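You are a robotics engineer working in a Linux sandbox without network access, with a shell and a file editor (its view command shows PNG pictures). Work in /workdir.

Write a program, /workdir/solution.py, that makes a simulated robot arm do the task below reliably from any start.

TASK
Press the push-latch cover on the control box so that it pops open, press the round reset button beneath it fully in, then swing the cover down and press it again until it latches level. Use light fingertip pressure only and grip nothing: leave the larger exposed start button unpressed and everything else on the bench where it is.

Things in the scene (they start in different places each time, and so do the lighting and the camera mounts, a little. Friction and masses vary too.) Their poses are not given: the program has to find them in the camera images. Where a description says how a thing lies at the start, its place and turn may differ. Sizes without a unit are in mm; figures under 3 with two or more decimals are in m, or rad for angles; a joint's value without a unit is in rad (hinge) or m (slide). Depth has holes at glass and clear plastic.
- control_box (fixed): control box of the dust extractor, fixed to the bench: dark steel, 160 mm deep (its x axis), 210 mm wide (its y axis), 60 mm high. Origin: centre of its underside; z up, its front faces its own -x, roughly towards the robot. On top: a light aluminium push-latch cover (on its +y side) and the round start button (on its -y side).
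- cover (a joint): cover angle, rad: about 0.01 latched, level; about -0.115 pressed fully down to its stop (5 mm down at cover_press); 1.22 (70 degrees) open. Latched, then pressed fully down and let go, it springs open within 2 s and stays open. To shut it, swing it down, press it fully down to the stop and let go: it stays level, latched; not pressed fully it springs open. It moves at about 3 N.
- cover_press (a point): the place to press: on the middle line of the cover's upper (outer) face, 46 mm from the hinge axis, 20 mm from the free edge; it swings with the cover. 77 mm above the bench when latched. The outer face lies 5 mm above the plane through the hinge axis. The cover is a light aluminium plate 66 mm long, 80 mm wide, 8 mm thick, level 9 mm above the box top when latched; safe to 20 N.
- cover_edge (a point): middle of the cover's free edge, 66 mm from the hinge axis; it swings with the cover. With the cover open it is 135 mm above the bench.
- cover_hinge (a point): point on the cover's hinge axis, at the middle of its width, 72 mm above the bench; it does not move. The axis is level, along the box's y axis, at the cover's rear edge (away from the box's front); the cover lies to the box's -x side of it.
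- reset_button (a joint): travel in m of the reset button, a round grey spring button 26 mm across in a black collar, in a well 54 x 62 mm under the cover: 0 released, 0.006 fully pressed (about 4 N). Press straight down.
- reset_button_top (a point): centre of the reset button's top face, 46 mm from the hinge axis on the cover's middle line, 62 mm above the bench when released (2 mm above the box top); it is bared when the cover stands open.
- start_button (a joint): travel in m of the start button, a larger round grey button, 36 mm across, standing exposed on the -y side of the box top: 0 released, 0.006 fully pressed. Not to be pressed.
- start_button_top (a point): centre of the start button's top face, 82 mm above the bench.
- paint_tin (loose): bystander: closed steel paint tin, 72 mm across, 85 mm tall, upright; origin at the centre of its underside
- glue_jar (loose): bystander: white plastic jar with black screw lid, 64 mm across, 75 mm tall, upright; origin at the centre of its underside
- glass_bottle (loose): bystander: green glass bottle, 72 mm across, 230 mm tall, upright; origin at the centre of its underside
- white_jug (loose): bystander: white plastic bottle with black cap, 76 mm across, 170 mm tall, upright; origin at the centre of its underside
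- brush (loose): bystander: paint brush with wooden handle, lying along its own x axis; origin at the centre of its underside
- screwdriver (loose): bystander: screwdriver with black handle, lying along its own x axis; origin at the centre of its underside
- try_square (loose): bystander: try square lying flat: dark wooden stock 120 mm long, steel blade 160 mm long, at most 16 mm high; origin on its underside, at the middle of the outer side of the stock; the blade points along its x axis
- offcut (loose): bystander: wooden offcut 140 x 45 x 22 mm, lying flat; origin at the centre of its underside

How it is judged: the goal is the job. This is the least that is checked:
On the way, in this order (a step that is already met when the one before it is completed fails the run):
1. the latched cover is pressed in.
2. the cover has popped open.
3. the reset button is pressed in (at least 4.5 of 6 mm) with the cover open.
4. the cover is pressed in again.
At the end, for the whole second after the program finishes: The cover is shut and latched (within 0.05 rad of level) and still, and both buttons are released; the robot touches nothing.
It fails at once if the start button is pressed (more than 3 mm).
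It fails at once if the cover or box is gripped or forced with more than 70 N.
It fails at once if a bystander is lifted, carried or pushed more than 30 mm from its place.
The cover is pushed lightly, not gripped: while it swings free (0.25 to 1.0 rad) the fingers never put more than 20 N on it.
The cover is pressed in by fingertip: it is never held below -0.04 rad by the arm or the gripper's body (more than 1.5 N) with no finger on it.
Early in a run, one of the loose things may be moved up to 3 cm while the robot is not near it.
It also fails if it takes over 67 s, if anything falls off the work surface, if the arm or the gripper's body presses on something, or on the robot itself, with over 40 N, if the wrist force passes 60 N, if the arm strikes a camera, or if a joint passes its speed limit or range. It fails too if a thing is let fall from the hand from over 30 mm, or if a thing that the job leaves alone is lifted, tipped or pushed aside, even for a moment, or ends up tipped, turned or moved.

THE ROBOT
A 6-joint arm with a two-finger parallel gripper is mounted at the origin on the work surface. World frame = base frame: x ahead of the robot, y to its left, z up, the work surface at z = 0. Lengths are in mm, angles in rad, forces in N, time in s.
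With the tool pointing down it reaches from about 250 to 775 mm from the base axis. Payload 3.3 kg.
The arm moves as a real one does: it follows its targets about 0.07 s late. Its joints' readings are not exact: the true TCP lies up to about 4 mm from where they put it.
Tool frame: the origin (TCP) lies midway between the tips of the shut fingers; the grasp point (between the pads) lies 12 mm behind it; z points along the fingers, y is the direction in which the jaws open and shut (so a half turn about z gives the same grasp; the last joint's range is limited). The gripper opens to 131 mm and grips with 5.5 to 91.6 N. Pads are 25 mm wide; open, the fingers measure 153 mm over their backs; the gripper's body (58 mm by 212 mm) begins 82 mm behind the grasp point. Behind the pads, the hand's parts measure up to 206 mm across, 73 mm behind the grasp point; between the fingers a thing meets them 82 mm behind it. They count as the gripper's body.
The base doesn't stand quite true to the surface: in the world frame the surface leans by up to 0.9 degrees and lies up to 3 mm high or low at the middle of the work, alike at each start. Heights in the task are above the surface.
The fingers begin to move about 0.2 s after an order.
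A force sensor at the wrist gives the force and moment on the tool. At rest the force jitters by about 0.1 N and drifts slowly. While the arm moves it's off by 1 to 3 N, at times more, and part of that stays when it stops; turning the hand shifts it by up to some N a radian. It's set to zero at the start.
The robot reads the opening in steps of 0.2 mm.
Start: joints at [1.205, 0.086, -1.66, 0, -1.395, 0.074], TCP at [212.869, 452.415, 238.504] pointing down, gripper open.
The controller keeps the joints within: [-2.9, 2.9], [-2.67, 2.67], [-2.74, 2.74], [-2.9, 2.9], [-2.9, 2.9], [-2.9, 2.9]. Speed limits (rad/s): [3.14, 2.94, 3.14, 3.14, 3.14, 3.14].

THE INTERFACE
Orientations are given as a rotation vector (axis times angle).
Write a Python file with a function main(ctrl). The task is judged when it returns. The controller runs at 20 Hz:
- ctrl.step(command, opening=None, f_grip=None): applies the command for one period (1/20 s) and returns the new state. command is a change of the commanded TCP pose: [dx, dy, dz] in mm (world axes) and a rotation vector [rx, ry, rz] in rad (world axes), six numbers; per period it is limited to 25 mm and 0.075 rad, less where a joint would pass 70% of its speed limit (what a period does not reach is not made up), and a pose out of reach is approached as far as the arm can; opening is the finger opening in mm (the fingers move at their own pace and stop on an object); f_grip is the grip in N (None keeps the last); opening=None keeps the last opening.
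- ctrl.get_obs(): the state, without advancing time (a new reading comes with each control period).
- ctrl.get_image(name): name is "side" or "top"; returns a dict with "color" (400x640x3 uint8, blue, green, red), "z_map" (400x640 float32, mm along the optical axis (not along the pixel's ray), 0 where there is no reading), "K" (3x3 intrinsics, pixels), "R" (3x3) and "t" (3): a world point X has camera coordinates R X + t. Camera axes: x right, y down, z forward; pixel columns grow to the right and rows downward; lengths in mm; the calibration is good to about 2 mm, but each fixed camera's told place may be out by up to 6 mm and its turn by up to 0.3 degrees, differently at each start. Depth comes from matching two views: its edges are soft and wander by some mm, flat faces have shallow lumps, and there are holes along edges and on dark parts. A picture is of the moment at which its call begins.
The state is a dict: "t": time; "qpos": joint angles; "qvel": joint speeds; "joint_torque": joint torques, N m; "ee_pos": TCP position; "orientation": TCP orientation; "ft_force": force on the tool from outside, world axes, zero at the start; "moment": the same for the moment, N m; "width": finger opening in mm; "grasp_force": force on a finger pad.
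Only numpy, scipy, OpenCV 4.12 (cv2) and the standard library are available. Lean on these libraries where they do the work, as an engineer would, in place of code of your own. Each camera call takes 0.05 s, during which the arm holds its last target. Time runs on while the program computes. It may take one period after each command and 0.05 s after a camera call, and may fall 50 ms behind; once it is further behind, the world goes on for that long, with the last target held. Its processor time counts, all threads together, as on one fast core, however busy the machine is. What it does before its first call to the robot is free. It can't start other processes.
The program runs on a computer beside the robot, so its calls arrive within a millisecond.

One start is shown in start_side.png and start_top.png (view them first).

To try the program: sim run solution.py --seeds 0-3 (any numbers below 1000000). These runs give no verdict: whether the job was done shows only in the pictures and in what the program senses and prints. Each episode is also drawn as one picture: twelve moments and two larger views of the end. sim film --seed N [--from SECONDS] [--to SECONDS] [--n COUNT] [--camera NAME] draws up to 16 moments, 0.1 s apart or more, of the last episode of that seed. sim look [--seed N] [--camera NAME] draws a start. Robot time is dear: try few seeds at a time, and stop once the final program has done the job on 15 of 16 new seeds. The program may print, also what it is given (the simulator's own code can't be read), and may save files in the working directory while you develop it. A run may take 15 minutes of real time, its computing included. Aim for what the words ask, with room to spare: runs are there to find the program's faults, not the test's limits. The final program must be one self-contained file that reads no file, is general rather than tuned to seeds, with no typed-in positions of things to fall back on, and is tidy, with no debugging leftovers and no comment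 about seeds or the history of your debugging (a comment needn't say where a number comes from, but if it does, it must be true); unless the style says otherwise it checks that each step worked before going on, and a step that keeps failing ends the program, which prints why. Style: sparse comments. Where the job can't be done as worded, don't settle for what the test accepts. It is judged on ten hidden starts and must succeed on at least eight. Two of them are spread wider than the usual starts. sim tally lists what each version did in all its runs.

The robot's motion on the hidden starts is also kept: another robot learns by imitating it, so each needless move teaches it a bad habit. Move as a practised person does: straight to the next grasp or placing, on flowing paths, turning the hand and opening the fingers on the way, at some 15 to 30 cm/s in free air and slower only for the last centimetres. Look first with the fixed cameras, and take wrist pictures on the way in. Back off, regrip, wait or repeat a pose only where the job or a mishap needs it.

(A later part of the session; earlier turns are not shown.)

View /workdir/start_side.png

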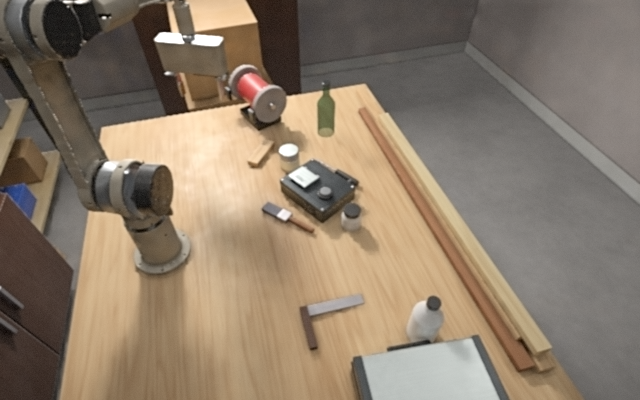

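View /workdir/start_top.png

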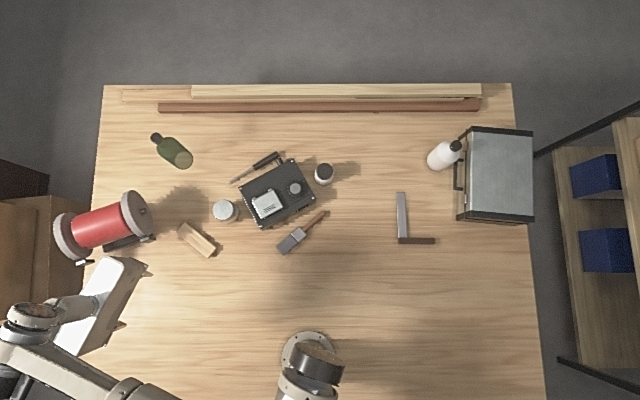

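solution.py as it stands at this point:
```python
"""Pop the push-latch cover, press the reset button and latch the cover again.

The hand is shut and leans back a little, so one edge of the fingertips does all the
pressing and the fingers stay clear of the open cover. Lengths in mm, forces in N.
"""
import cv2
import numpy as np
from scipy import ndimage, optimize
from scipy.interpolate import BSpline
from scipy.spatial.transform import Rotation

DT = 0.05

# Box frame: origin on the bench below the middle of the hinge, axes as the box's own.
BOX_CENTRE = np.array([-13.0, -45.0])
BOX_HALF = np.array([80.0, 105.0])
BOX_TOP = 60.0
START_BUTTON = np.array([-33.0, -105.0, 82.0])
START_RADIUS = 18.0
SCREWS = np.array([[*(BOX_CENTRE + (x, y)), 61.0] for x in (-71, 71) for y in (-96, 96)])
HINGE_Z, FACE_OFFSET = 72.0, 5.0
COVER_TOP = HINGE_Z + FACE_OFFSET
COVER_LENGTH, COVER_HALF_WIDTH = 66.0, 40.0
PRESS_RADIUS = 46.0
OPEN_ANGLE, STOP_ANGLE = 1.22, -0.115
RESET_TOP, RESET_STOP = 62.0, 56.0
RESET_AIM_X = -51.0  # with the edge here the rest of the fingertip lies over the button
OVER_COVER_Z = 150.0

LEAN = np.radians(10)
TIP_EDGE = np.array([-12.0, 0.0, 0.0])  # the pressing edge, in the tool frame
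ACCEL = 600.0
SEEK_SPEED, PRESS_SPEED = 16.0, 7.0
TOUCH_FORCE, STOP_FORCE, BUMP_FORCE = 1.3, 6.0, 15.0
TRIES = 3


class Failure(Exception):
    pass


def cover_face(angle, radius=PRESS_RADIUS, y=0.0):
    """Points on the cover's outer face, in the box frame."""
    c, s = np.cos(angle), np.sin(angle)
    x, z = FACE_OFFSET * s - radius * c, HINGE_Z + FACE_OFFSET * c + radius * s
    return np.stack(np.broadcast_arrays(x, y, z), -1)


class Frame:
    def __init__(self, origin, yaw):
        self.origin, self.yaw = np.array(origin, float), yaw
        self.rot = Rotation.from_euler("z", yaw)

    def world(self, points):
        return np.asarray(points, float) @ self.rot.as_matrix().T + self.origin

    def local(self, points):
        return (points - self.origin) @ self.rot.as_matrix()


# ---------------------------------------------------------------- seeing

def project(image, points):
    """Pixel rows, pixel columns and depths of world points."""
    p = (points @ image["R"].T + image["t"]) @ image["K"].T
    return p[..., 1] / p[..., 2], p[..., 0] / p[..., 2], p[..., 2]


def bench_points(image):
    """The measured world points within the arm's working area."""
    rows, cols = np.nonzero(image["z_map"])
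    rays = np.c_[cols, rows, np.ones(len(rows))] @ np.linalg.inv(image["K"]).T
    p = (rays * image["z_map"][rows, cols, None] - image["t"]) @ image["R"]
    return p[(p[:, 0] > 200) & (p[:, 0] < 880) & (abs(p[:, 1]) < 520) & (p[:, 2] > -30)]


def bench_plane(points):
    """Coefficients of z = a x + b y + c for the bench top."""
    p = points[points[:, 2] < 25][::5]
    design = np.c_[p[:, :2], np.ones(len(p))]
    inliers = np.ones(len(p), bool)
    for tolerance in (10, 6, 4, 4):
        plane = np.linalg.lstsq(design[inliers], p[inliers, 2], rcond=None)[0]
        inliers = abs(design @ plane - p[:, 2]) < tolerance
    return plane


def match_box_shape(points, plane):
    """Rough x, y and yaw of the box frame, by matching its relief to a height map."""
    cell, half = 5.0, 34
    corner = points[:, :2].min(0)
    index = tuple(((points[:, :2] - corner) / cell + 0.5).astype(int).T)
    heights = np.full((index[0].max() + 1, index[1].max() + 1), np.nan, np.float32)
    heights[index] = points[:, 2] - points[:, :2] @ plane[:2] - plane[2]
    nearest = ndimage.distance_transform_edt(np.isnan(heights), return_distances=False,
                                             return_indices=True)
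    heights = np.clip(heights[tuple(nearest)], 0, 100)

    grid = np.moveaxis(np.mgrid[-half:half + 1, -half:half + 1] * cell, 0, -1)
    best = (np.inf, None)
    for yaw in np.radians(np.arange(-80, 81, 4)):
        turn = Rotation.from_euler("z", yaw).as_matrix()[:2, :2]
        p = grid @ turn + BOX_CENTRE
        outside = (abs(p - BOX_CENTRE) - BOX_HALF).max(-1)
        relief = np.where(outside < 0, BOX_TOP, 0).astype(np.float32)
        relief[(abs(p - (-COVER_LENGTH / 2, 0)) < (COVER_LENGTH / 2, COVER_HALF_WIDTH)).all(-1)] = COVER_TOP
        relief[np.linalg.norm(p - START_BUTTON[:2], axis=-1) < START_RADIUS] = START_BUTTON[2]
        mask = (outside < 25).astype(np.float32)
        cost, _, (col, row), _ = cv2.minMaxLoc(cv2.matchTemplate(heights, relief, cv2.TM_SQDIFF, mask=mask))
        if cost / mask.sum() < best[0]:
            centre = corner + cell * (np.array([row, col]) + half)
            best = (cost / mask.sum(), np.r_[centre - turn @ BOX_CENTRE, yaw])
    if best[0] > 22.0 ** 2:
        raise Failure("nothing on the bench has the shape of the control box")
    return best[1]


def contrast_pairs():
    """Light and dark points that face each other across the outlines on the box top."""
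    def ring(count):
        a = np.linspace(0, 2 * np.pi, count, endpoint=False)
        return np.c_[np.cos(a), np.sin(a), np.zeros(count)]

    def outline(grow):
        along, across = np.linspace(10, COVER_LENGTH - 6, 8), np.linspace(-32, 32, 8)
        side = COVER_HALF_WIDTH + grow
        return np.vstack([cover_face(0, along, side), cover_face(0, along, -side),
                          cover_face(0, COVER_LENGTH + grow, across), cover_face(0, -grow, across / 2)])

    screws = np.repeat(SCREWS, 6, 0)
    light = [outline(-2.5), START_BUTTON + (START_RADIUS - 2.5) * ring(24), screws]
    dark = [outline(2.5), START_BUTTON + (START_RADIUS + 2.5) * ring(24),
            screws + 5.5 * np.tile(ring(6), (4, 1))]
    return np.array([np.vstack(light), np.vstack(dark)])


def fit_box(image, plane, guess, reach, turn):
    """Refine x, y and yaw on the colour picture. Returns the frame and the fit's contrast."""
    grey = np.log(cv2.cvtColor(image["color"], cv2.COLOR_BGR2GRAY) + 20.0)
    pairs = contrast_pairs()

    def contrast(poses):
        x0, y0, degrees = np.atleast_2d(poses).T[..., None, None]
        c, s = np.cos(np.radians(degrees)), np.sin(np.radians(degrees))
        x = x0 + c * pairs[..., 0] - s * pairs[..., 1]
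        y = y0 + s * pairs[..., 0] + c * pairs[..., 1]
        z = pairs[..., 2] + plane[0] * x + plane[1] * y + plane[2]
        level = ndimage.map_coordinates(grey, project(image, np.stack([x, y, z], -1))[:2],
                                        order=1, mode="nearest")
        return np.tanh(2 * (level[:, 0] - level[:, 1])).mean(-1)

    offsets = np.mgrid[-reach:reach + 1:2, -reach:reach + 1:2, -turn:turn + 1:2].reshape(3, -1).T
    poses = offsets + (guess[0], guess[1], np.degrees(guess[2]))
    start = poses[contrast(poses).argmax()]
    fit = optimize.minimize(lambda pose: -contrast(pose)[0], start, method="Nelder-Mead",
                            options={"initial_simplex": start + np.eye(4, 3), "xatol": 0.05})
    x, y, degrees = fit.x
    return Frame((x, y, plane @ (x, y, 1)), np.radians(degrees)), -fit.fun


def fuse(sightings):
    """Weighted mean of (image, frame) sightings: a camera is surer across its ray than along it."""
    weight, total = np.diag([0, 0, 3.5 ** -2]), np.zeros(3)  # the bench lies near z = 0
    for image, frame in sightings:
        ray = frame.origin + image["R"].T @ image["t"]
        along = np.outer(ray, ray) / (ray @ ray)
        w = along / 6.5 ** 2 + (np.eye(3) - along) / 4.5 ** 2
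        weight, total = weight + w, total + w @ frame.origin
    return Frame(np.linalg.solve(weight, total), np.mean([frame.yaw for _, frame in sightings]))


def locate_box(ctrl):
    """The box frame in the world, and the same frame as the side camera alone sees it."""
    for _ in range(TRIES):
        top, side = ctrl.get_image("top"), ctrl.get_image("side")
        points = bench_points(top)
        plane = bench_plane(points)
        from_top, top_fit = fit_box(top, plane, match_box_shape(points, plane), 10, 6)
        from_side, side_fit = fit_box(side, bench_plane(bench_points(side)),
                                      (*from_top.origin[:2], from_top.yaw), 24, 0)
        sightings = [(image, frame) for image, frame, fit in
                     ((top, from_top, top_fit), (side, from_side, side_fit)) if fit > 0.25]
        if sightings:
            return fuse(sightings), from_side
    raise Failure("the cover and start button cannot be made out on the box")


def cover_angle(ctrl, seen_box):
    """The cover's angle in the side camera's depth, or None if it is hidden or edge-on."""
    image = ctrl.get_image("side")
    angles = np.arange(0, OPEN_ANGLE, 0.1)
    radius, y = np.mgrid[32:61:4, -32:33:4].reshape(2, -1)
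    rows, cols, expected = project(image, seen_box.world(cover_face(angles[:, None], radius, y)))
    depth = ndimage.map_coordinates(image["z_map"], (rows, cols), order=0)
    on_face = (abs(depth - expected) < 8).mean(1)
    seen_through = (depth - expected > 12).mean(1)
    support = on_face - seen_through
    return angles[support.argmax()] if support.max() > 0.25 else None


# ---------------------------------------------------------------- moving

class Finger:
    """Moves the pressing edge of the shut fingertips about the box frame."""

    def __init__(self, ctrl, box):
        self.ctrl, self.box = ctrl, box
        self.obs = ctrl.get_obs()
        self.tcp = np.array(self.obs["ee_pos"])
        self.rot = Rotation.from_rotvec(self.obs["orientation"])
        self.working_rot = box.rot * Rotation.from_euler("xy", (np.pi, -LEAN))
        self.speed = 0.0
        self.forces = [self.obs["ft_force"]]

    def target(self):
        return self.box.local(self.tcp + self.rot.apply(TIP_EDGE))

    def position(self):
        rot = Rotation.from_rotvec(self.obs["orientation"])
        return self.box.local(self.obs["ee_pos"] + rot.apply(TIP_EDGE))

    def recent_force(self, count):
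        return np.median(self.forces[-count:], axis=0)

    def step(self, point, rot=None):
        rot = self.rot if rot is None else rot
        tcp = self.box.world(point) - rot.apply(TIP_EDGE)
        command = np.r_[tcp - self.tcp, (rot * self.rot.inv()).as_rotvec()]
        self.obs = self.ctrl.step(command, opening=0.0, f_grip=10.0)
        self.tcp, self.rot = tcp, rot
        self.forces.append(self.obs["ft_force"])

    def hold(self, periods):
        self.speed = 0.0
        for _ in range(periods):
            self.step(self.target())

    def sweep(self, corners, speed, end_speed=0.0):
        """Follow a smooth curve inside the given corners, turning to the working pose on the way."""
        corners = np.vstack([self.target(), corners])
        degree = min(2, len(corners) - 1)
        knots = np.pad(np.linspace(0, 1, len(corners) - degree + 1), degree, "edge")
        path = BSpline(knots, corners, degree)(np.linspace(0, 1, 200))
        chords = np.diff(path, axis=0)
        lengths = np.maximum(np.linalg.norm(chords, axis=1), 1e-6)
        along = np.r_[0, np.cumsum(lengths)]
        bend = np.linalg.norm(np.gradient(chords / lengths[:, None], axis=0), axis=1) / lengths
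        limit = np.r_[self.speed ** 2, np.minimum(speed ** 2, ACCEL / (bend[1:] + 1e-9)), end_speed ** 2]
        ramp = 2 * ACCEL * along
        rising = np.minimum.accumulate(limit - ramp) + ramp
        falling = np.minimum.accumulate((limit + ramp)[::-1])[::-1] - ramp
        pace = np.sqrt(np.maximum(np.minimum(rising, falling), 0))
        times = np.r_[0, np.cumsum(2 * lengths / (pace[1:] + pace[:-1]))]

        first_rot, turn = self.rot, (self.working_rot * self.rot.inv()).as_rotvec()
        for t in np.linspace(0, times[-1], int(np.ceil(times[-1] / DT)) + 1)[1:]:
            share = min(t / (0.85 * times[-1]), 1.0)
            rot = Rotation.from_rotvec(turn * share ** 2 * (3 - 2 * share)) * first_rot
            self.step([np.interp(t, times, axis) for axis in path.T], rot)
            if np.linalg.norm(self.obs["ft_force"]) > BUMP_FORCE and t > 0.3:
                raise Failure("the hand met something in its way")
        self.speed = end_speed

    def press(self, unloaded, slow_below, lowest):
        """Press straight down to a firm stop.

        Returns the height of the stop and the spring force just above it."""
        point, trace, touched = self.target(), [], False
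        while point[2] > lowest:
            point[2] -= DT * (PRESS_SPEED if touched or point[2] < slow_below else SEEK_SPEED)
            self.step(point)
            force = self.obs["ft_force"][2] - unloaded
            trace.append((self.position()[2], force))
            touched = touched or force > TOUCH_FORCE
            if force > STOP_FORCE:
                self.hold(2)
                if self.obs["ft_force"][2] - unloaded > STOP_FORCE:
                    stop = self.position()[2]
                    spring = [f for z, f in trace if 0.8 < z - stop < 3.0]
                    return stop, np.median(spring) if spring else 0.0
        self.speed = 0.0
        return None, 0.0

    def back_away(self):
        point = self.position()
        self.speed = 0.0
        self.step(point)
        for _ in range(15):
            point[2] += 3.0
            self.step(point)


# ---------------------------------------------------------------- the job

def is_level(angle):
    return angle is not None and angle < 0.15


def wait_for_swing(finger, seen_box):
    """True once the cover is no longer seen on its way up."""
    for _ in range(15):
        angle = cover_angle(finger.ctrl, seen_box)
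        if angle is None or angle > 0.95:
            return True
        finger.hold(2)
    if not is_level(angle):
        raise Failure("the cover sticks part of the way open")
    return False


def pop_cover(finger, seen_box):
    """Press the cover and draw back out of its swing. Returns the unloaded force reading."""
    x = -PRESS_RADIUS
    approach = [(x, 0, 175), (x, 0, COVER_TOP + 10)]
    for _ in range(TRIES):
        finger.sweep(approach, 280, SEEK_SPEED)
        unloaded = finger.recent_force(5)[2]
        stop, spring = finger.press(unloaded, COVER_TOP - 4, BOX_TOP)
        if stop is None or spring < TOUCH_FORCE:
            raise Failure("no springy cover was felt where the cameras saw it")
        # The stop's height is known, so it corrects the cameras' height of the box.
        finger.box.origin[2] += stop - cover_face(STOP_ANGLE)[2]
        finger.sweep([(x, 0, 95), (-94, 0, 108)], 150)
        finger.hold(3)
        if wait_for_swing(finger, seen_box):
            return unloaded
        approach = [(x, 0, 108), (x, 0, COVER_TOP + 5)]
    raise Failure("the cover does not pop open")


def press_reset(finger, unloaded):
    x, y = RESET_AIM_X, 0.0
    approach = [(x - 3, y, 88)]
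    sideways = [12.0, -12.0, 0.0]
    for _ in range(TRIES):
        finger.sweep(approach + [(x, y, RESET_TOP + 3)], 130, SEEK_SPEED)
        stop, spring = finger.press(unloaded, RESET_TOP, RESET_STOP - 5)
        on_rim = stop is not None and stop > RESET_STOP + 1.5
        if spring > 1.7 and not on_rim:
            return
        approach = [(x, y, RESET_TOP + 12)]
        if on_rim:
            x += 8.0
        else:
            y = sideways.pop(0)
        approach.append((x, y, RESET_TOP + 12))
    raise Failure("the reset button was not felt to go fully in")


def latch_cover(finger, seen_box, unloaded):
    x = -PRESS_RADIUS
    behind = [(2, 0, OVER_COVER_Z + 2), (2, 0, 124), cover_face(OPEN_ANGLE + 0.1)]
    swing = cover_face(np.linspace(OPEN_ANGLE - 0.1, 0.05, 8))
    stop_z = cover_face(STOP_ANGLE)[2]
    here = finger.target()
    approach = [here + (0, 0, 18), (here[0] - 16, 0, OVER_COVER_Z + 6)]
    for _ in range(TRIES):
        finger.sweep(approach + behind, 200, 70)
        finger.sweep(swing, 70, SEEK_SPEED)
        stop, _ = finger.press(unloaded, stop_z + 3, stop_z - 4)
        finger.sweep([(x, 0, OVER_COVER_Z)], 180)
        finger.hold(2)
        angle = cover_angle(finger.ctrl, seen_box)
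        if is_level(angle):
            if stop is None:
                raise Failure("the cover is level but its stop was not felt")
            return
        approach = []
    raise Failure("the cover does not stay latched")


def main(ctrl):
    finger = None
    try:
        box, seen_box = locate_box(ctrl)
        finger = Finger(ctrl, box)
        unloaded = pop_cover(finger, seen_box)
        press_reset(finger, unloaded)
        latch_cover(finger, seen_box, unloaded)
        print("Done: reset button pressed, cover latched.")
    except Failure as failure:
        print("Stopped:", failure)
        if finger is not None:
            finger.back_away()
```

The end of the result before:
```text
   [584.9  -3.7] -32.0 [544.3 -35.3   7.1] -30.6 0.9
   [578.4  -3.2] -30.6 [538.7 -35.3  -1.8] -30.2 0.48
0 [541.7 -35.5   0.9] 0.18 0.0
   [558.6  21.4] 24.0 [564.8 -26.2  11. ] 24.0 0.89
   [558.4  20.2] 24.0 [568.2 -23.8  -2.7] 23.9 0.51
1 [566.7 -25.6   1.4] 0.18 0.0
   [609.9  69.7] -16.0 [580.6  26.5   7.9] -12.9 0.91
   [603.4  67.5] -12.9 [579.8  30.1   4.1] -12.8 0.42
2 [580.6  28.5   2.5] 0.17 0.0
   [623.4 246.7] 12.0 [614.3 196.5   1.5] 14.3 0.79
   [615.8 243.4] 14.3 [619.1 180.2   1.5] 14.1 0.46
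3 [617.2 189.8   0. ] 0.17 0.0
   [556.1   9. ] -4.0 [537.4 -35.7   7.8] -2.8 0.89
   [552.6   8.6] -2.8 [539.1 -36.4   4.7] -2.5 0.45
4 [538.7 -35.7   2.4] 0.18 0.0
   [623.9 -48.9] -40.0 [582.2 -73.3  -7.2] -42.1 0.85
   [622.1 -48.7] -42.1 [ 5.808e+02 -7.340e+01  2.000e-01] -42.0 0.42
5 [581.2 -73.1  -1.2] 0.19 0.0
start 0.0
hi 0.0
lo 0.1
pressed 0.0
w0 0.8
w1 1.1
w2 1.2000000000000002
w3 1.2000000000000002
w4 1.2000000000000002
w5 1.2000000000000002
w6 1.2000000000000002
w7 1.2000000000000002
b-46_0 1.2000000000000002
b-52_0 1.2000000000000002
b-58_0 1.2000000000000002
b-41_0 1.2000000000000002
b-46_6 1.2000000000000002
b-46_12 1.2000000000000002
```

```bash
cd /workdir; sed -i 's/match_box_shape(points, plane), 10, 6)/match_box_shape(points, plane), 16, 6)/' solution.py
cat > tail.py <<'E'

_main=main
def main(ctrl):
    import pickle
    global cover_angle, fit_box
    log=[];F=Finger;_s=F.step;_p=F.press;_c=cover_angle;_f=fit_box;key=[]
    def step(s,p,r=None):
        _s(s,p,r);log.append((s.obs['t'],*s.target(),*s.position(),*s.box.rot.inv().apply(s.obs['ft_force'])))
    def press(s,*a):
        n=len(log);r=_p(s,*a);print('press t=%.2f'%s.obs['t'],r,'base %.2f peak %.1f'%(a[0],max(l[-1] for l in log[n:])),s.position().round(1));return r
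    def ca(c,b):
        r=_c(c,b);print(' angle',r,'t=%.2f'%c.get_obs()['t']);return r
    def fb(*a):
        f,c=_f(*a);print(' fit',f.origin.round(1),np.degrees(f.yaw).round(1),round(c,2));key.append(int(f.origin[0]));return f,c
    F.step=step;F.press=press;cover_angle=ca;fit_box=fb
    _main(ctrl);np.save('log_%d.npy'%key[0],np.array(log))
E
cat solution.py tail.py > dbg.py; sim run dbg.py --seeds 1-3
```

```text
seed 1: ran (12.41 s, 0.16 s of it while the program computed)
  peaks (forces smoothed over 0.04 s; joint_speed as a share of its limit): {'wrist_N': 11.08, 'joint_speed': 0.17}
  printed:
     fit [615.8 243.4   1.6] 14.3 0.79
     fit [620.8 226.8   1.7] 14.1 0.46
    press t=3.66 (np.float64(74.92512468533398), np.float64(2.7784305847250756)) base -0.71 peak 9.6 [-45.8  -0.2  74.9]
     angle None t=4.56
    press t=6.61 (np.float64(55.82006747593222), np.float64(3.683737501609487)) base -0.71 peak 10.8 [-50.1   0.3  55.8]
    press t=10.21 (np.float64(71.72433871345866), np.float64(3.000186431524185)) base -0.71 peak 9.7 [-45.5   0.5  71.7]
     angle 0.0 t=11.11
    Done: reset button pressed, cover latched.
seed 2: ran (13.06 s, 0.16 s of it while the program computed)
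  peaks (forces smoothed over 0.04 s; joint_speed as a share of its limit): {'wrist_N': 12.82, 'joint_speed': 0.18}
  printed:
     fit [603.4  67.5   7.9] -12.9 0.91
     fit [602.5  71.    4.1] -12.8 0.42
    press t=4.11 (np.float64(71.99704152897293), np.float64(3.0965783194066105)) base -0.42 peak 10.9 [-46.1   0.1  72. ]
     angle 0.9 t=5.01
     angle None t=5.16
    press t=7.26 (np.float64(55.36867500791442), np.float64(3.6768577230928505)) base -0.42 peak 11.6 [-50.4   0.7  55.4]
    press t=10.86 (np.float64(71.72341528965319), np.float64(3.048400057907741)) base -0.42 peak 11.2 [-45.7   0.5  71.7]
     angle 0.0 t=11.76
    Done: reset button pressed, cover latched.
seed 3: ran (12.96 s, 0.16 s of it while the program computed)
  peaks (forces smoothed over 0.04 s; joint_speed as a share of its limit): {'wrist_N': 13.38, 'joint_speed': 0.21}
  printed:
     fit [558.4  20.1  11. ] 24.0 0.89
     fit [561.9  22.8  -2.9] 23.9 0.51
    press t=4.21 (np.float64(72.56350136988988), np.float64(3.1215948579463064)) base -0.93 peak 11.7 [-46.   -0.2  72.6]
     angle None t=5.11
    press t=7.16 (np.float64(55.704877834084854), np.float64(3.9472846788373586)) base -0.93 peak 12.9 [-50.2  -0.1  55.7]
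    press t=10.76 (np.float64(71.73263771001152), np.float64(3.2031091901747026)) base -0.93 peak 12.2 [-45.6  -0.   71.7]
     angle 0.0 t=11.66
    Done: reset button pressed, cover latched.
seed 1 drawn, picture: /workdir/pics/film_10_1.png
seed 2 drawn, picture: /workdir/pics/film_10_2.png
seed 3 drawn, picture: /workdir/pics/film_10_3.png
3 run
```

```bash
cd /workdir; python3 -c "
import numpy as np
np.set_printoptions(suppress=True,precision=1,linewidth=150)
L=np.load('log_603.npy');v=np.r_[0,np.linalg.norm(np.diff(L[:,4:7],axis=0),axis=1)/np.diff(L[:,0])]
for i,l in enumerate(L):
  if l[0]>2.3 or i%4==0:print('%.2f'%l[0],l[1:4],l[4:7],l[7:],int(v[i]))
"; sim film --seed 3 --from 4.0 --to 11.5 --n 16 --camera side
```

View /workdir/pics/film_10_1.png

```text
0.31 [-467.   273.3  235.3] [-468.6  274.4  235.6] [ 0.   0.1 -0.2] 0
0.51 [-453.3  264.4  233.3] [-461.9  269.7  234. ] [-0.9  0.3  0. ] 82
0.71 [-419.1  242.2  228.1] [-432.9  250.9  230.3] [-0.3  0.8  1. ] 214
0.91 [-373.2  212.4  220.6] [-388.6  222.   223.6] [ 1.  -0.6  0. ] 281
1.11 [-327.2  182.6  212.3] [-342.5  191.9  215.7] [ 0.1 -0.2  0.9] 277
1.31 [-281.4  152.8  203.1] [-296.6  162.1  206.8] [ 0.1 -1.3 -0.3] 276
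1.51 [-235.7  123.2  192.6] [-250.8  132.7  198.8] [-0.1 -0.4 -0.5] 274
1.71 [-190.4   93.7  180.5] [-205.2  103.4  188.5] [ 0.4 -0.5 -0.4] 277
1.91 [-145.5   64.6  165.9] [-162.6   72.   171.8] [-1.4 -1.1  0.8] 275
2.11 [-101.8   36.2  147.3] [-118.3   43.6  155.2] [ 0.1 -0.9 -0.7] 275
2.31 [-63.3  11.2 121.5] [-76.   16.1 132.4] [ 0.6 -0.7  0.3] 274
2.36 [-56.9   7.1 114.5] [-67.1  10.1 125.5] [ 0.2 -0.8  0.1] 255
2.41 [-52.1   4.  107.7] [-60.    5.3 118.3] [-0.2 -0.8  0.1] 224
2.46 [-48.9   1.9 101.4] [-54.7   1.7 111.1] [ 0.2 -1.7 -0.4] 191
2.51 [-47.1   0.7  95.9] [-51.   -0.6 104.3] [ 0.5 -1.1 -0.1] 161
2.56 [-46.3   0.2  91.5] [-48.6  -1.5  98.4] [ 0.  -1.2 -0.4] 130
2.61 [-46.    0.   88.5] [-46.8  -1.3  93.9] [-0.3 -0.6 -1. ] 95
2.66 [-46.  -0.  87.] [-45.6  -0.6  91. ] [-0.8 -0.  -1.2] 64
2.71 [-46.   -0.   86.2] [-44.8  -0.1  89.5] [-0.5 -0.1 -0.7] 36
2.76 [-46.   -0.   85.4] [-44.4   0.2  88.8] [-0.3 -0.2 -0.2] 16
2.81 [-46.   -0.   84.6] [-44.3   0.3  88.2] [-0.5 -0.6  0.2] 10
2.86 [-46.   -0.   83.8] [-44.4   0.3  87.5] [-0.8 -0.4 -0.1] 14
2.91 [-46.  -0.  83.] [-44.6   0.2  86.6] [-0.8 -0.4 -0.2] 19
2.96 [-46.   -0.   82.2] [-44.9   0.2  85.4] [-0.7 -0.5  0.1] 23
3.01 [-46.   -0.   81.4] [-45.1   0.1  84.2] [-0.6 -0.8 -0.1] 25
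3.06 [-46.   -0.   80.6] [-45.3   0.   83. ] [-0.8 -0.8  0.2] 24
3.11 [-46.   -0.   79.8] [-45.5  -0.   81.9] [-0.5 -0.5  0.1] 22
3.16 [-46.  -0.  79.] [-45.6  -0.   80.9] [-0.4 -0.5  0.2] 20
3.21 [-46.   -0.   78.2] [-45.7  -0.   79.9] [-0.5 -0.8 -0.1] 19
3.26 [-46.   -0.   77.4] [-45.7  -0.   79. ] [-0.4 -0.6 -0.2] 17
3.31 [-46.   -0.   76.6] [-45.8  -0.   78.1] [-0.2 -0.8  0.1] 17
3.36 [-46.   -0.   75.8] [-45.8   0.   77.3] [-0.7 -0.8  2.6] 16
3.41 [-46.   -0.   75.5] [-45.8   0.   76.6] [-1.5 -0.4  2.6] 14
3.46 [-46.   -0.   75.1] [-45.9   0.   76. ] [-1.5 -0.6  2.3] 11
3.51 [-46.   -0.   74.8] [-45.9   0.   75.7] [-1.6 -0.6  2.8] 7
3.56 [-46.   -0.   74.4] [-46.    0.   75.3] [-1.9 -0.9  2.3] 6
3.61 [-46.   -0.   74.1] [-46.   0.  75.] [-2.2 -0.9  2.7] 6
3.66 [-46.   -0.   73.7] [-46.    0.1  74.6] [-2.2 -0.8  2.5] 7
3.71 [-46.   -0.   73.4] [-46.    0.1  74.2] [-2.4 -0.7  2.8] 7
3.76 [-46.  -0.  73.] [-46.1   0.1  73.8] [-2.5 -0.9  2.6] 7
3.81 [-46.   -0.   72.7] [-46.1   0.1  73.5] [-2.4 -0.8  2.6] 7
3.86 [-46.   -0.   72.3] [-46.1   0.1  73.1] [-2.2 -1.3  2.8] 7
3.91 [-46.  -0.  72.] [-46.1   0.1  72.7] [-2.2 -1.3  2.6] 7
3.96 [-46.   -0.   71.6] [-46.1   0.1  72.3] [-2.3 -1.5  2.5] 7
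4.01 [-46.   -0.   71.3] [-46.1   0.1  72. ] [-3.8 -1.2  7.9] 5
4.06 [-46.   -0.   71.3] [-46.1   0.1  72. ] [-5.6 -0.5 10.9] 1
4.11 [-46.   -0.   71.3] [-46.1   0.1  72. ] [-5.8 -0.2 10.8] 0
4.16 [-46.   -0.   71.7] [-46.1   0.1  71.7] [-5.9 -0.4 11. ] 6
4.21 [-46.2  -0.   73.8] [-46.1   0.1  71.7] [-5.6 -0.7 10.8] 0
4.26 [-46.9  -0.   77.3] [-46.1   0.1  71.7] [-3.7 -2.7  8.3] 1
4.31 [-48.8  -0.   81.9] [-46.5   0.1  72.7] [ 1.5 -0.3  0.1] 21
4.36 [-52.4  -0.   87.1] [-48.2  -0.2  75.8] [-0.  -0.8 -1.6] 70
4.41 [-57.7  -0.   92. ] [-51.   -0.2  81.2] [-0.2 -0.9 -0.6] 120
4.46 [-63.8   0.   96.1] [-55.    0.2  87.4] [-0.2 -0.3  0.5] 148
4.51 [-70.3  -0.   99.6] [-60.2   0.8  93.1] [-0.8 -0.3  1.3] 155
4.56 [-77.    0.  102.5] [-66.4   1.1  97.8] [0.4 0.  0.1] 153
4.61 [-83.   -0.  104.7] [-73.2   1.1 101.3] [-0.4 -1.1  1. ] 153
4.66 [-87.8   0.  106.2] [-79.8   1.1 103.8] [-1.1 -0.4  0.9] 141
4.71 [-91.2   0.  107.2] [-85.5   1.  105.8] [-1.3 -0.9  0.8] 119
4.76 [-93.3   0.  107.8] [-89.8   0.8 107.2] [-1.3 -0.5  0.3] 90
4.81 [-94.  -0. 108.] [-92.5   0.8 108.1] [-1.3  0.  -0.2] 56
4.86 [-94.  -0. 108.] [-93.7   0.7 108.5] [-0.8 -0.4 -0. ] 24
4.91 [-94.  -0. 108.] [-93.8   0.7 108.6] [-0.7 -0.7 -0.4] 3
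4.96 [-94.  -0. 108.] [-93.8   0.6 108.6] [-0.6 -0.5 -0.5] 1
5.06 [-94.  -0. 108.] [-94.    0.5 108.6] [-0.5 -0.3 -0.1] 1
5.11 [-94.  -0. 108.] [-94.    0.5 108.5] [-0.3 -0.6 -0.2] 1
5.21 [-93.4  -0.  107.7] [-94.1   0.4 108.5] [-0.5 -0.7  0.2] 0
5.26 [-91.5  -0.  106.7] [-94.1   0.4 108.4] [-0.2 -0.3  0.8] 2
5.31 [-88.4  -0.  105.1] [-94.    0.4 107.5] [-1.7  0.1 -0. ] 18
5.36 [-84.1  -0.  102.7] [-92.6   0.3 106. ] [-1.6 -0.2  0.2] 40
5.41 [-78.9  -0.   99.5] [-89.    0.1 104. ] [-2.5 -0.   0.4] 82
5.46 [-73.7   0.   96. ] [-83.1   0.4 101.3] [-1.  -0.6  0.3] 129
5.51 [-68.7  -0.   92.2] [-76.7   0.6  97.9] [-1.2 -0.6  0.4] 145
5.56 [-64.  -0.  88.] [-71.    0.3  93.7] [-1.  -0.   0.6] 140
5.61 [-59.7   0.   83.4] [-66.1   0.   89.2] [-0.5 -0.3  0.3] 133
5.66 [-56.   -0.   78.3] [-61.7  -0.1  84.4] [-0.4 -0.6 -0.2] 130
5.71 [-53.3  -0.   73.3] [-57.6  -0.2  79.4] [ 0.7 -0.6  0.3] 128
5.76 [-51.9   0.   69.3] [-54.4  -0.2  74.3] [ 0.7 -0.6  0.1] 120
5.81 [-51.2   0.   66.5] [-52.6  -0.3  69.6] [ 0.2 -0.3 -1. ] 101
5.86 [-51.   0.  65.] [-51.8  -0.4  66.2] [-0.4 -1.2 -0.9] 70
5.91 [-51.    0.   64.2] [-51.1  -0.2  64.6] [-0.2 -0.6 -0.6] 33
5.96 [-51.    0.   63.4] [-50.5   0.2  64.5] [-0.9 -0.4 -0.1] 15
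6.01 [-51.    0.   62.6] [-49.9   0.5  64.5] [-0.6 -0.5  0.1] 13
6.06 [-51.    0.   61.8] [-49.4   0.8  64.6] [-0.6 -0.8  0.3] 12
6.11 [-51.    0.   61.5] [-48.9   1.2  64.6] [-0.4 -0.3  0.2] 11
6.16 [-51.    0.   61.1] [-48.9   1.3  64.4] [-0.5 -0.2  0.3] 5
6.21 [-51.    0.   60.8] [-49.2   1.2  63.8] [-0.6 -0.5  0.1] 13
6.26 [-51.    0.   60.4] [-49.6   1.   63.1] [-0.2 -0.9  0.2] 17
6.31 [-51.    0.   60.1] [-50.    0.8  62.3] [-0.7 -0.4 -0.2] 17
6.36 [-51.    0.   59.7] [-50.2   0.7  61.6] [-0.1 -0.3  0.9] 14
6.41 [-51.    0.   59.4] [-50.2   0.8  61.1] [ 0.  -0.7  1.1] 9
6.46 [-51.   0.  59.] [-50.2   0.8  60.7] [ 0.3 -0.5  1.6] 8
6.51 [-51.    0.   58.6] [-50.2   0.8  60.2] [ 0.5 -0.5  1.9] 8
6.56 [-51.    0.   58.3] [-50.3   0.8  59.8] [ 1.1 -0.3  1.8] 8
6.61 [-51.    0.   57.9] [-50.3   0.7  59.4] [0.9 0.3 1.8] 8
6.66 [-51.    0.   57.6] [-50.3   0.7  59. ] [0.9 0.6 2.3] 7
6.71 [-51.    0.   57.2] [-50.3   0.7  58.6] [1.6 0.9 2.3] 7
6.76 [-51.    0.   56.9] [-50.3   0.7  58.2] [1.9 1.  2.5] 7
6.81 [-51.    0.   56.5] [-50.3   0.7  57.9] [2.2 0.8 3. ] 7
6.86 [-51.    0.   56.2] [-50.4   0.7  57.5] [2.2 1.1 3.2] 7
6.91 [-51.    0.   55.8] [-50.4   0.7  57.1] [2.1 1.  3.3] 7
6.96 [-51.    0.   55.5] [-50.4   0.7  56.7] [2.7 1.3 3.4] 7
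7.01 [-51.    0.   55.1] [-50.5   0.7  56.4] [2.9 1.1 3.6] 7
7.06 [-51.    0.   54.8] [-50.5   0.7  56. ] [3.1 1.2 3.8] 7
7.11 [-51.    0.   54.4] [-50.5   0.7  55.6] [3.3 1.1 4.9] 7
7.16 [-51.    0.   54.1] [-50.4   0.7  55.5] [1.7 0.4 9.3] 4
7.21 [-51.    0.   54.1] [-50.4   0.7  55.4] [ 1.3  0.3 11.5] 1
7.26 [-51.    0.   54.1] [-50.4   0.7  55.4] [ 1.1  0.1 11.6] 0
7.31 [-51.    0.   54.8] [-50.4   0.7  55.4] [ 1.1  0.4 11.9] 0
7.36 [-51.  -0.  57.] [-50.4   0.7  55.4] [ 1.   0.2 11.7] 0
7.41 [-51.2  -0.   60.7] [-50.4   0.7  55.4] [ 1.5  0.6 10.3] 0
7.46 [-51.6  -0.   65.8] [-51.2   0.3  56.2] [3.1 1.9 2.2] 23
7.51 [-52.3   0.   72.3] [-53.3  -1.2  58.4] [2.2 1.  0.3] 68
7.56 [-53.3   0.   80.3] [-55.7  -2.7  63.2] [-0.4 -0.7 -1.4] 110
7.61 [-54.7  -0.   89.6] [-57.2  -3.5  70.7] [-0.4 -0.7 -0.3] 153
7.66 [-56.3  -0.   99.4] [-57.8  -3.7  80.3] [ 0.3 -0.3 -0.3] 191
7.71 [-58.1   0.  109.1] [-58.3  -4.   90.8] [-0.5 -0.8 -0.4] 210
7.76 [-59.8  -0.  118.8] [-59.2  -4.2 101.4] [-1.2 -0.8 -0.3] 212
7.81 [-60.5  -0.  127.9] [-60.6  -4.2 111.6] [-1.3 -1.1  0.6] 206
7.86 [-59.9   0.  135.5] [-61.5  -4.1 121.3] [-2.  -1.2  0.8] 194
7.91 [-58.2  -0.  141.5] [-61.3  -4.  130. ] [-1.7 -1.5  1.1] 174
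7.96 [-55.5  -0.  146.2] [-60.   -3.2 137.2] [-1.5 -0.9  1.1] 148
8.01 [-51.8  -0.  149.8] [-57.7  -1.9 143.2] [-1.8 -0.4 -0.3] 130
8.06 [-46.9   0.  152.3] [-54.   -0.5 148.8] [-1.6 -0.3  1.5] 138
8.11 [-40.5  -0.  153.8] [-49.    0.5 153.2] [-0.7  0.   2.1] 134
8.16 [-32.5   0.  154. ] [-42.8   1.  155.9] [-1.3 -0.4  1.3] 134
8.21 [-23.3   0.  153.2] [-35.4   1.2 156.8] [-1.9 -0.6  0.7] 149
8.26 [-14.8  -0.  151.7] [-26.8   1.2 156.4] [-0.8 -0.3  0.3] 173
8.31 [ -8.   -0.  149.6] [-17.8   1.2 154.8] [-0.2  0.   0.1] 182
8.36 [ -3.    0.  146.9] [-10.1   1.1 152.2] [ 0.3 -0.4  0.4] 162
8.41 [  0.1   0.  143.9] [ -4.8   0.6 148.9] [ 1.4 -0.3  0.5] 124
8.46 [  1.7  -0.  140.4] [ -2.   -0.1 145.2] [ 0.9 -0.7 -0.1] 95
8.51 [  2.    0.  136.2] [ -0.   -0.2 141.3] [-0.6 -1.2 -1. ] 86
8.56 [  1.3   0.  130.6] [  1.9   0.4 138.4] [ 0.3 -0.6 -0. ] 71
8.61 [ -0.6   0.  125. ] [  3.    1.1 134.9] [ 0.8 -0.4  0.4] 73
8.66 [ -3.5  -0.  120.6] [  2.1   0.9 129.9] [0.9 0.2 0.1] 102
8.71 [ -6.6   0.  117.8] [ -1.1  -0.2 123.8] [ 0.5 -0.7 -0.9] 140
8.76 [ -9.9   0.  117. ] [ -5.7  -1.3 117.5] [-0.  -0.5 -1.9] 156
8.81 [-13.1   0.  116.1] [-10.4  -1.9 113.7] [-0.6 -1.2 -1.4] 122
8.86 [-16.4  -0.  115.1] [-13.7  -2.  112.6] [-0.8 -1.6 -1.6] 68
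8.91 [-19.5  -0.  113.8] [-16.   -1.6 113. ] [ 1.3 -1.2 -0.9] 47
8.96 [-22.5   0.  112.3] [-18.4  -1.  113.4] [ 1.3 -1.3 -0.4] 50
9.01 [-25.4  -0.  110.5] [-21.   -0.5 113.1] [ 1.3 -1.5  0.2] 53
9.06 [-28.2  -0.  108.5] [-23.8  -0.3 112. ] [ 2.1 -2.3  0.7] 60
9.11 [-30.8  -0.  106.4] [-26.7  -0.2 110.3] [ 1.  -2.5  1.9] 67
9.16 [-33.2   0.  104. ] [-29.6  -0.1 108.1] [ 0.6 -2.7  2.8] 72
9.21 [-35.5   0.  101.5] [-32.4   0.  105.7] [-0.2 -2.   3.3] 73
9.26 [-37.6  -0.   98.8] [-34.8   0.2 103.1] [-0.7 -1.6  3.8] 72
9.31 [-39.4   0.   96. ] [-37.1   0.3 100.3] [-1.1 -1.5  4.5] 71
9.36 [-41.1   0.   93. ] [-39.1   0.4  97.4] [-1.6 -1.2  4.9] 71
9.41 [-42.5   0.   89.9] [-41.    0.4  94.3] [-2.4 -0.8  4.4] 71
9.46 [-43.7   0.   86.8] [-42.5   0.5  91.5] [-2.3 -0.8  4.3] 65
9.51 [-44.6   0.   83.5] [-43.6   0.5  88.9] [-2.9 -1.6  3.8] 55
9.56 [-45.3   0.   80.7] [-44.4   0.6  86.6] [-3.5 -1.5  5.1] 47
9.61 [-45.7  -0.   79.3] [-45.    0.6  84.4] [-2.8 -1.   3.2] 47
9.66 [-45.7  -0.   78.5] [-45.5   0.6  82.2] [-3.  -0.5  3.2] 44
9.71 [-45.7  -0.   78.1] [-45.8   0.6  80.6] [-2.8 -0.4  2.5] 32
9.76 [-45.7  -0.   77.8] [-45.8   0.6  79.6] [-3.1 -0.5  2.7] 19
9.81 [-45.7  -0.   77.4] [-45.8   0.6  78.9] [-2.9 -0.   2.2] 13
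9.86 [-45.7  -0.   77.1] [-45.7   0.6  78.5] [-2.8 -0.2  2.4] 9
9.91 [-45.7  -0.   76.7] [-45.6   0.6  78.1] [-3.  -0.7  2.5] 7
9.96 [-45.7  -0.   76.4] [-45.4   0.6  77.8] [-3.  -0.8  2.4] 6
10.01 [-45.7  -0.   76. ] [-45.4   0.6  77.4] [-3.1 -0.5  2.8] 7
10.06 [-45.7  -0.   75.7] [-45.4   0.6  77. ] [-3.  -0.4  2.8] 9
10.11 [-45.7  -0.   75.3] [-45.5   0.6  76.5] [-3.  -0.1  2.3] 9
10.16 [-45.7  -0.   75. ] [-45.6   0.6  76.1] [-3.   0.2  2.4] 9
10.21 [-45.7  -0.   74.6] [-45.6   0.6  75.6] [-3.2  0.1  2.4] 8
10.26 [-45.7  -0.   74.3] [-45.6   0.6  75.2] [-3.  -0.   2.5] 7
10.31 [-45.7  -0.   73.9] [-45.7   0.6  74.9] [-3.   0.3  2.4] 7
10.36 [-45.7  -0.   73.6] [-45.7   0.6  74.5] [-2.9  0.1  2.5] 7
10.41 [-45.7  -0.   73.2] [-45.7   0.5  74.1] [-3.4  0.8  2.8] 7
10.46 [-45.7  -0.   72.9] [-45.7   0.5  73.8] [-3.2  0.5  2.6] 6
10.51 [-45.7  -0.   72.5] [-45.7   0.5  73.4] [-3.2  0.7  2.7] 6
10.56 [-45.7  -0.   72.2] [-45.7   0.5  73.1] [-3.3  0.8  2.6] 7
10.61 [-45.7  -0.   71.8] [-45.7   0.5  72.7] [-3.3  0.7  2.5] 7
10.66 [-45.7  -0.   71.5] [-45.7   0.5  72.4] [-3.3  1.2  2.3] 7
10.71 [-45.7  -0.   71.1] [-45.7   0.5  72. ] [-3.2  1.3  2.5] 7
10.76 [-45.7  -0.   70.8] [-45.7   0.5  71.8] [-5.9  1.5  8.8] 4
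10.81 [-45.7  -0.   70.8] [-45.7   0.5  71.7] [-6.7  1.7 11.1] 0
10.86 [-45.7  -0.   70.8] [-45.7   0.5  71.7] [-6.9  1.5 11.2] 0
10.91 [-45.7  -0.   71.5] [-45.7   0.5  71.7] [-6.7  1.1 10.9] 0
10.96 [-45.7   0.   73.7] [-45.7   0.5  71.7] [-6.7  1.2 11. ] 0
11.01 [-45.7  -0.   77.4] [-45.7   0.5  71.7] [-6.   1.6 10.2] 0
11.06 [-45.7   0.   82.5] [-46.2   0.1  72.3] [ 0.9 -0.2  0.1] 17
11.11 [-45.8   0.   89. ] [-47.7  -0.9  74.8] [-1.4 -0.3 -1.3] 61
11.16 [-45.8   0.   97.1] [-48.8  -1.9  80.2] [-1.3 -0.5 -1.7] 112
11.21 [-45.8   0.  106. ] [-48.4  -2.1  88.6] [-0.4 -0.9 -0.3] 167
11.26 [-45.9  -0.  114.8] [-47.2  -1.9  98.5] [-0.2 -0.4 -0.2] 199
11.31 [-45.9   0.  123.7] [-46.4  -1.5 108.6] [-0.7 -0.8  0.5] 202
11.36 [-45.9   0.  131.7] [-45.9  -1.3 118.2] [-0.7 -1.1 -0. ] 192
11.41 [-46.    0.  138.3] [-45.7  -1.2 127. ] [-0.2 -0.7  1.3] 176
11.46 [-46.    0.  143.4] [-45.4  -1.  134.6] [-0.4 -0.3  1. ] 151
11.51 [-46.    0.  147.1] [-45.4  -0.8 140.7] [-0.7 -0.3  0.9] 122
11.56 [-46.    0.  149.3] [-45.4  -0.5 145.2] [-0.4 -0.4  1. ] 91
11.61 [-46.  -0. 150.] [-45.4  -0.3 148.2] [-0.8 -0.2  0.8] 59
11.66 [-46.  -0. 150.] [-45.4  -0.1 149.6] [-0.6 -0.4  0.9] 28
11.71 [-46.  -0. 150.] [-45.6  -0.1 149.8] [-0.5 -0.6 -0. ] 5
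picture: /workdir/pics/part_0_3.png
```

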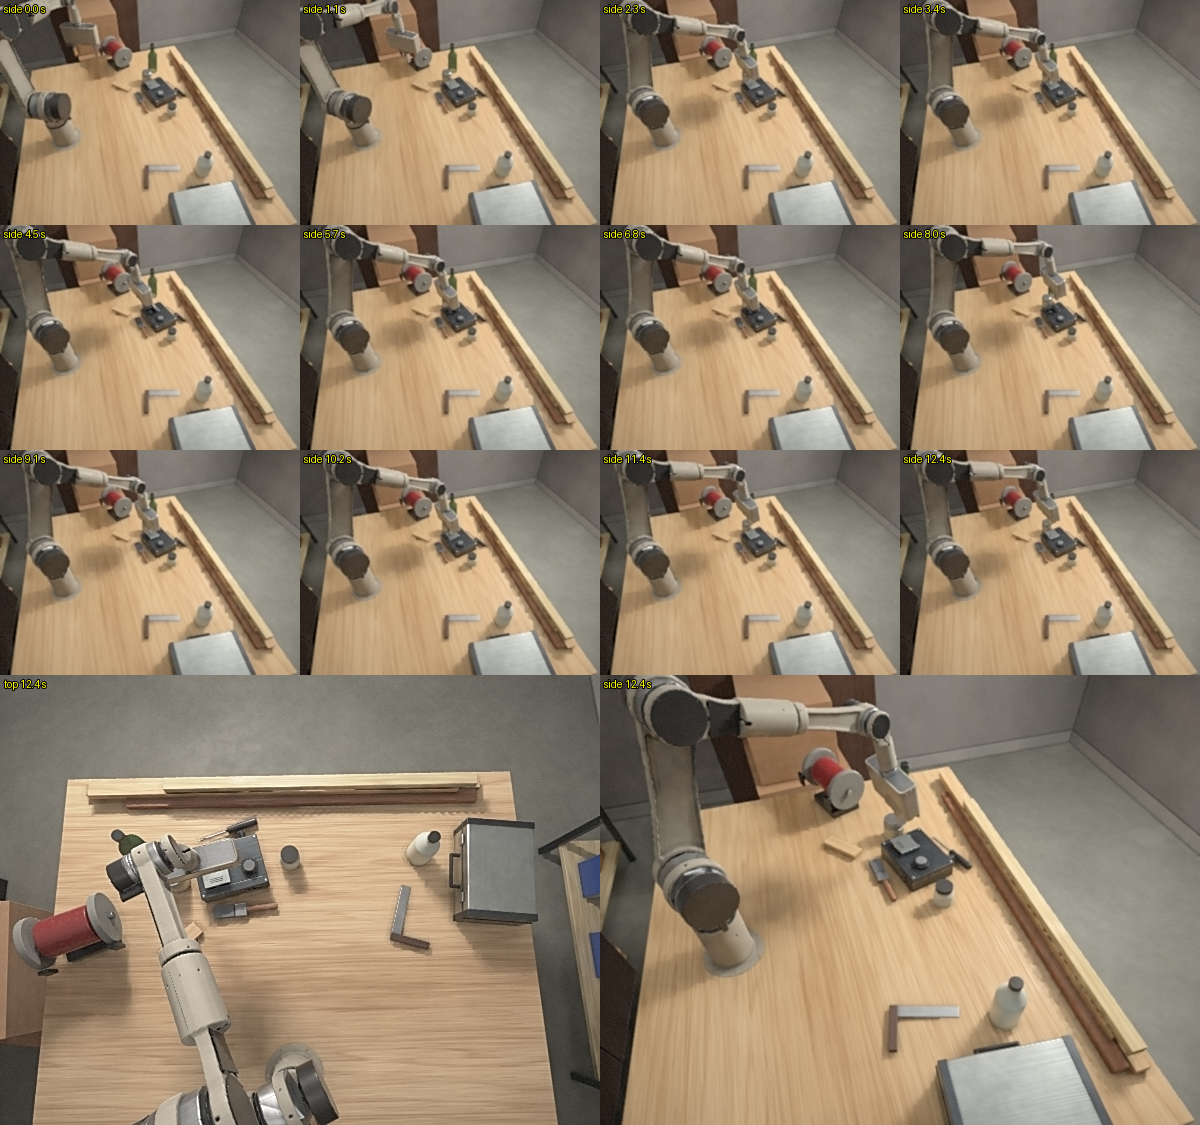

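```bash
cd /workdir; python3 - <<'E'
s=open('solution.py').read()
def rep(a,b):
    global s
    assert a in s,a
    s=s.replace(a,b)
rep('''    """The box frame in the world, and the same frame as the side camera alone sees it."""''',
'''    """The box frame in the world, and a view: a camera's name and the frame as it alone sees it."""''')
rep('''        sightings = [(image, frame) for image, frame, fit in
                     ((top, from_top, top_fit), (side, from_side, side_fit)) if fit > 0.25]
        if sightings:
            return fuse(sightings), from_side
''','''        if top_fit < MIN_CONTRAST:
            continue
        if side_fit < MIN_CONTRAST:
            return fuse([(top, from_top)]), ("top", from_top)
        return fuse([(top, from_top), (side, from_side)]), ("side", from_side)
''')
rep('TRIES = 3\n','MIN_CONTRAST = 0.25\nTRIES = 3\n')
rep('''def cover_angle(ctrl, seen_box):
    """The cover's angle in the side camera's depth, or None if it is hidden or edge-on."""
    image = ctrl.get_image("side")
''','''def cover_angle(ctrl, view):
    """The cover's angle in the view's depth, or None if it is hidden or edge-on."""
    camera, box = view
    image = ctrl.get_image(camera)
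''')
rep('seen_box.world','box.world')
s=s.replace('seen_box','view')
rep('''        self.forces = [self.obs["ft_force"]]
''','''        self.unloaded = 0.0
''')
rep('''    def recent_force(self, count):
        return np.median(self.forces[-count:], axis=0)
''','''    def force(self):
        return self.obs["ft_force"][2] - self.unloaded
''')
rep('''        self.forces.append(self.obs["ft_force"])
''','')
rep('''    def press(self, unloaded, slow_below, lowest):''','''    def tare(self):
        """Zero the force reading during a few millimetres of steady descent."""
        readings = []
        for _ in range(5):
            self.step(self.target() - (0, 0, DT * SEEK_SPEED))
            readings.append(self.obs["ft_force"][2])
        self.unloaded = np.median(readings)

    def press(self, slow_below, lowest):''')
rep('''            force = self.obs["ft_force"][2] - unloaded
''','''            force = self.force()
''')
rep('self.obs["ft_force"][2] - unloaded > STOP','self.force() > STOP')
rep('''swing. Returns the unloaded force reading."""''','swing."""')
rep('''        unloaded = finger.recent_force(5)[2]
''','''        finger.tare()
''')
rep('COVER_TOP + 10)]','COVER_TOP + 11)]')
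rep('COVER_TOP + 5)]','COVER_TOP + 8)]')
rep('            return unloaded\n','            return\n')
rep('unloaded = pop_cover','pop_cover')
s=s.replace('press(unloaded, ','press(').replace(', unloaded)',')')
open('solution.py','w').write(s)
t=open('tail.py').read()
t=t.replace("%(a[0],","%(s.unloaded,")
open('tail.py','w').write(t)
E
grep -n unloaded solution.py
mk(){ cat solution.py tail.py | sed "s/    support = on_face - seen_through/&\n    print('  support',support.round(1))/" > $1; cat >> $1 <<E
_lb=locate_box
def locate_box(c):
    b,v=_lb(c);b.origin=b.world([$2]);return b,v
E
}
mk i1.py "-20,0,4"; mk i2.py "12,22,-4"; mk i3.py "0,0,0"
cat >> i3.py <<'E'
_pp=Finger.press;_n=[0]
def _weak(s,a,b):
    _n[0]+=1
    if _n[0]==1: return (_pp(s,a,77.5) and None) or (71.7,3.0)
    if _n[0]==4: return _pp(s,a,79.5)
    return _pp(s,a,b)
Finger.press=_weak
E
sim run i1.py --seeds 2; sim run i2.py --seeds 0; sim run i3.py --seeds 3
```

```text
216:        self.unloaded = 0.0
226:        return self.obs["ft_force"][2] - self.unloaded
272:        self.unloaded = np.median(readings)
seed 2: ran (14.96 s, 0.16 s of it while the program computed)
  peaks (forces smoothed over 0.04 s; joint_speed as a share of its limit): {'wrist_N': 11.74, 'joint_speed': 0.18}
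  printed:
     fit [603.4  67.5   7.9] -12.9 0.91
     fit [602.5  71.    4.1] -12.8 0.42
    press t=4.76 (np.float64(65.99174578606842), np.float64(1.9062796126790462)) base -0.11 peak 9.9 [-45.8   0.1  66. ]
      support [-0.8 -0.7 -0.7 -0.6 -0.5 -0.4 -0.3 -0.   0.4  0.3 -0.4 -0.8 -0.9]
     angle 0.8 t=5.66
      support [-0.9 -0.9 -0.9 -0.9 -0.8 -0.8 -0.6 -0.4 -0.2  0.1  0.2  0.1 -0.6]
     angle None t=5.81
    press t=7.56 (np.float64(57.68217196537945), np.float64(2.9962660972307793)) base -0.11 peak 6.9 [-50.1   0.8  57.7]
    press t=9.26 (np.float64(57.254101956346304), np.float64(3.128818613691138)) base -0.11 peak 10.9 [-42.5   0.4  57.3]
    press t=12.76 (np.float64(71.6794254578002), np.float64(1.724770364825567)) base -0.11 peak 10.9 [-45.6   0.4  71.7]
      support [ 0.8  0.2 -0.6 -0.9 -1.  -1.  -0.9 -0.9 -0.9 -0.8 -0.8 -0.8 -0.8]
     angle 0.0 t=13.66
    Done: reset button pressed, cover latched.
seed 2 drawn, picture: /workdir/pics/film_11_2.png
1 run
seed 0: ran (9.01 s, 0.16 s of it while the program computed)
  peaks (forces smoothed over 0.04 s; joint_speed as a share of its limit): {'wrist_N': 28.22, 'joint_speed': 0.21}
  printed:
     fit [578.3  -3.2   7.1] -30.6 0.9
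     fit [572.5  -2.9  -1.7] -30.1 0.48
    press t=3.81 (np.float64(78.0148029883119), np.float64(2.690612226077161)) base 0.58 peak 12.7 [-45.9   0.2  78. ]
      support [-0.3 -0.3 -0.3 -0.3 -0.2 -0.1  0.   0.1  0.6  0.8  0.2 -0.4 -0.8]
     angle 0.9 t=4.71
      support [-0.5 -0.5 -0.5 -0.4 -0.4 -0.3 -0.2 -0.1  0.1  0.3  0.8  0.5 -0.4]
     angle 1.0 t=4.86
    press t=6.51 (np.float64(58.504940326339366), np.float64(-0.19959549350448386)) base 0.58 peak 10.4 [-50.7   0.4  58.5]
    Stopped: the hand met something in its way
seed 0 drawn, picture: /workdir/pics/film_12_0.png
1 run
seed 3: stopped at 5.62 s: the force at the wrist passed 60 N (5.62 s, 0.16 s of it while the program computed)
  peaks (forces smoothed over 0.04 s; joint_speed as a share of its limit): {'wrist_N': 68.76, 'joint_speed': 0.21}
  printed:
     fit [558.4  20.1  11. ] 24.0 0.89
     fit [561.9  22.8  -2.9] 23.9 0.51
    press t=3.46 (71.7, 3.0) base -0.27 peak 1.2 [-45.9  -0.4  78.4]
      support [ 0.3  0.2  0.1  0.1  0.  -0.   0.   0.   0.  -0.   0.   0.  -0. ]
     angle 0.0 t=4.36
      support [0.3 0.2 0.1 0.  0.  0.  0.  0.  0.  0.  0.  0.  0. ]
     angle 0.0 t=4.51
      support [ 0.3  0.2  0.1  0.   0.  -0.  -0.  -0.   0.   0.   0.   0.   0. ]
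     angle 0.0 t=4.66
      support [ 0.3  0.2  0.1  0.   0.   0.   0.  -0.   0.   0.   0.   0.   0. ]
     angle 0.0 t=4.81
      support [ 0.2  0.2  0.1  0.   0.   0.   0.  -0.   0.   0.   0.   0.   0. ]
     angle None t=4.96
    Stopped: the hand met something in its way
seed 3 drawn, picture: /workdir/pics/film_13_3.png
1 run
```

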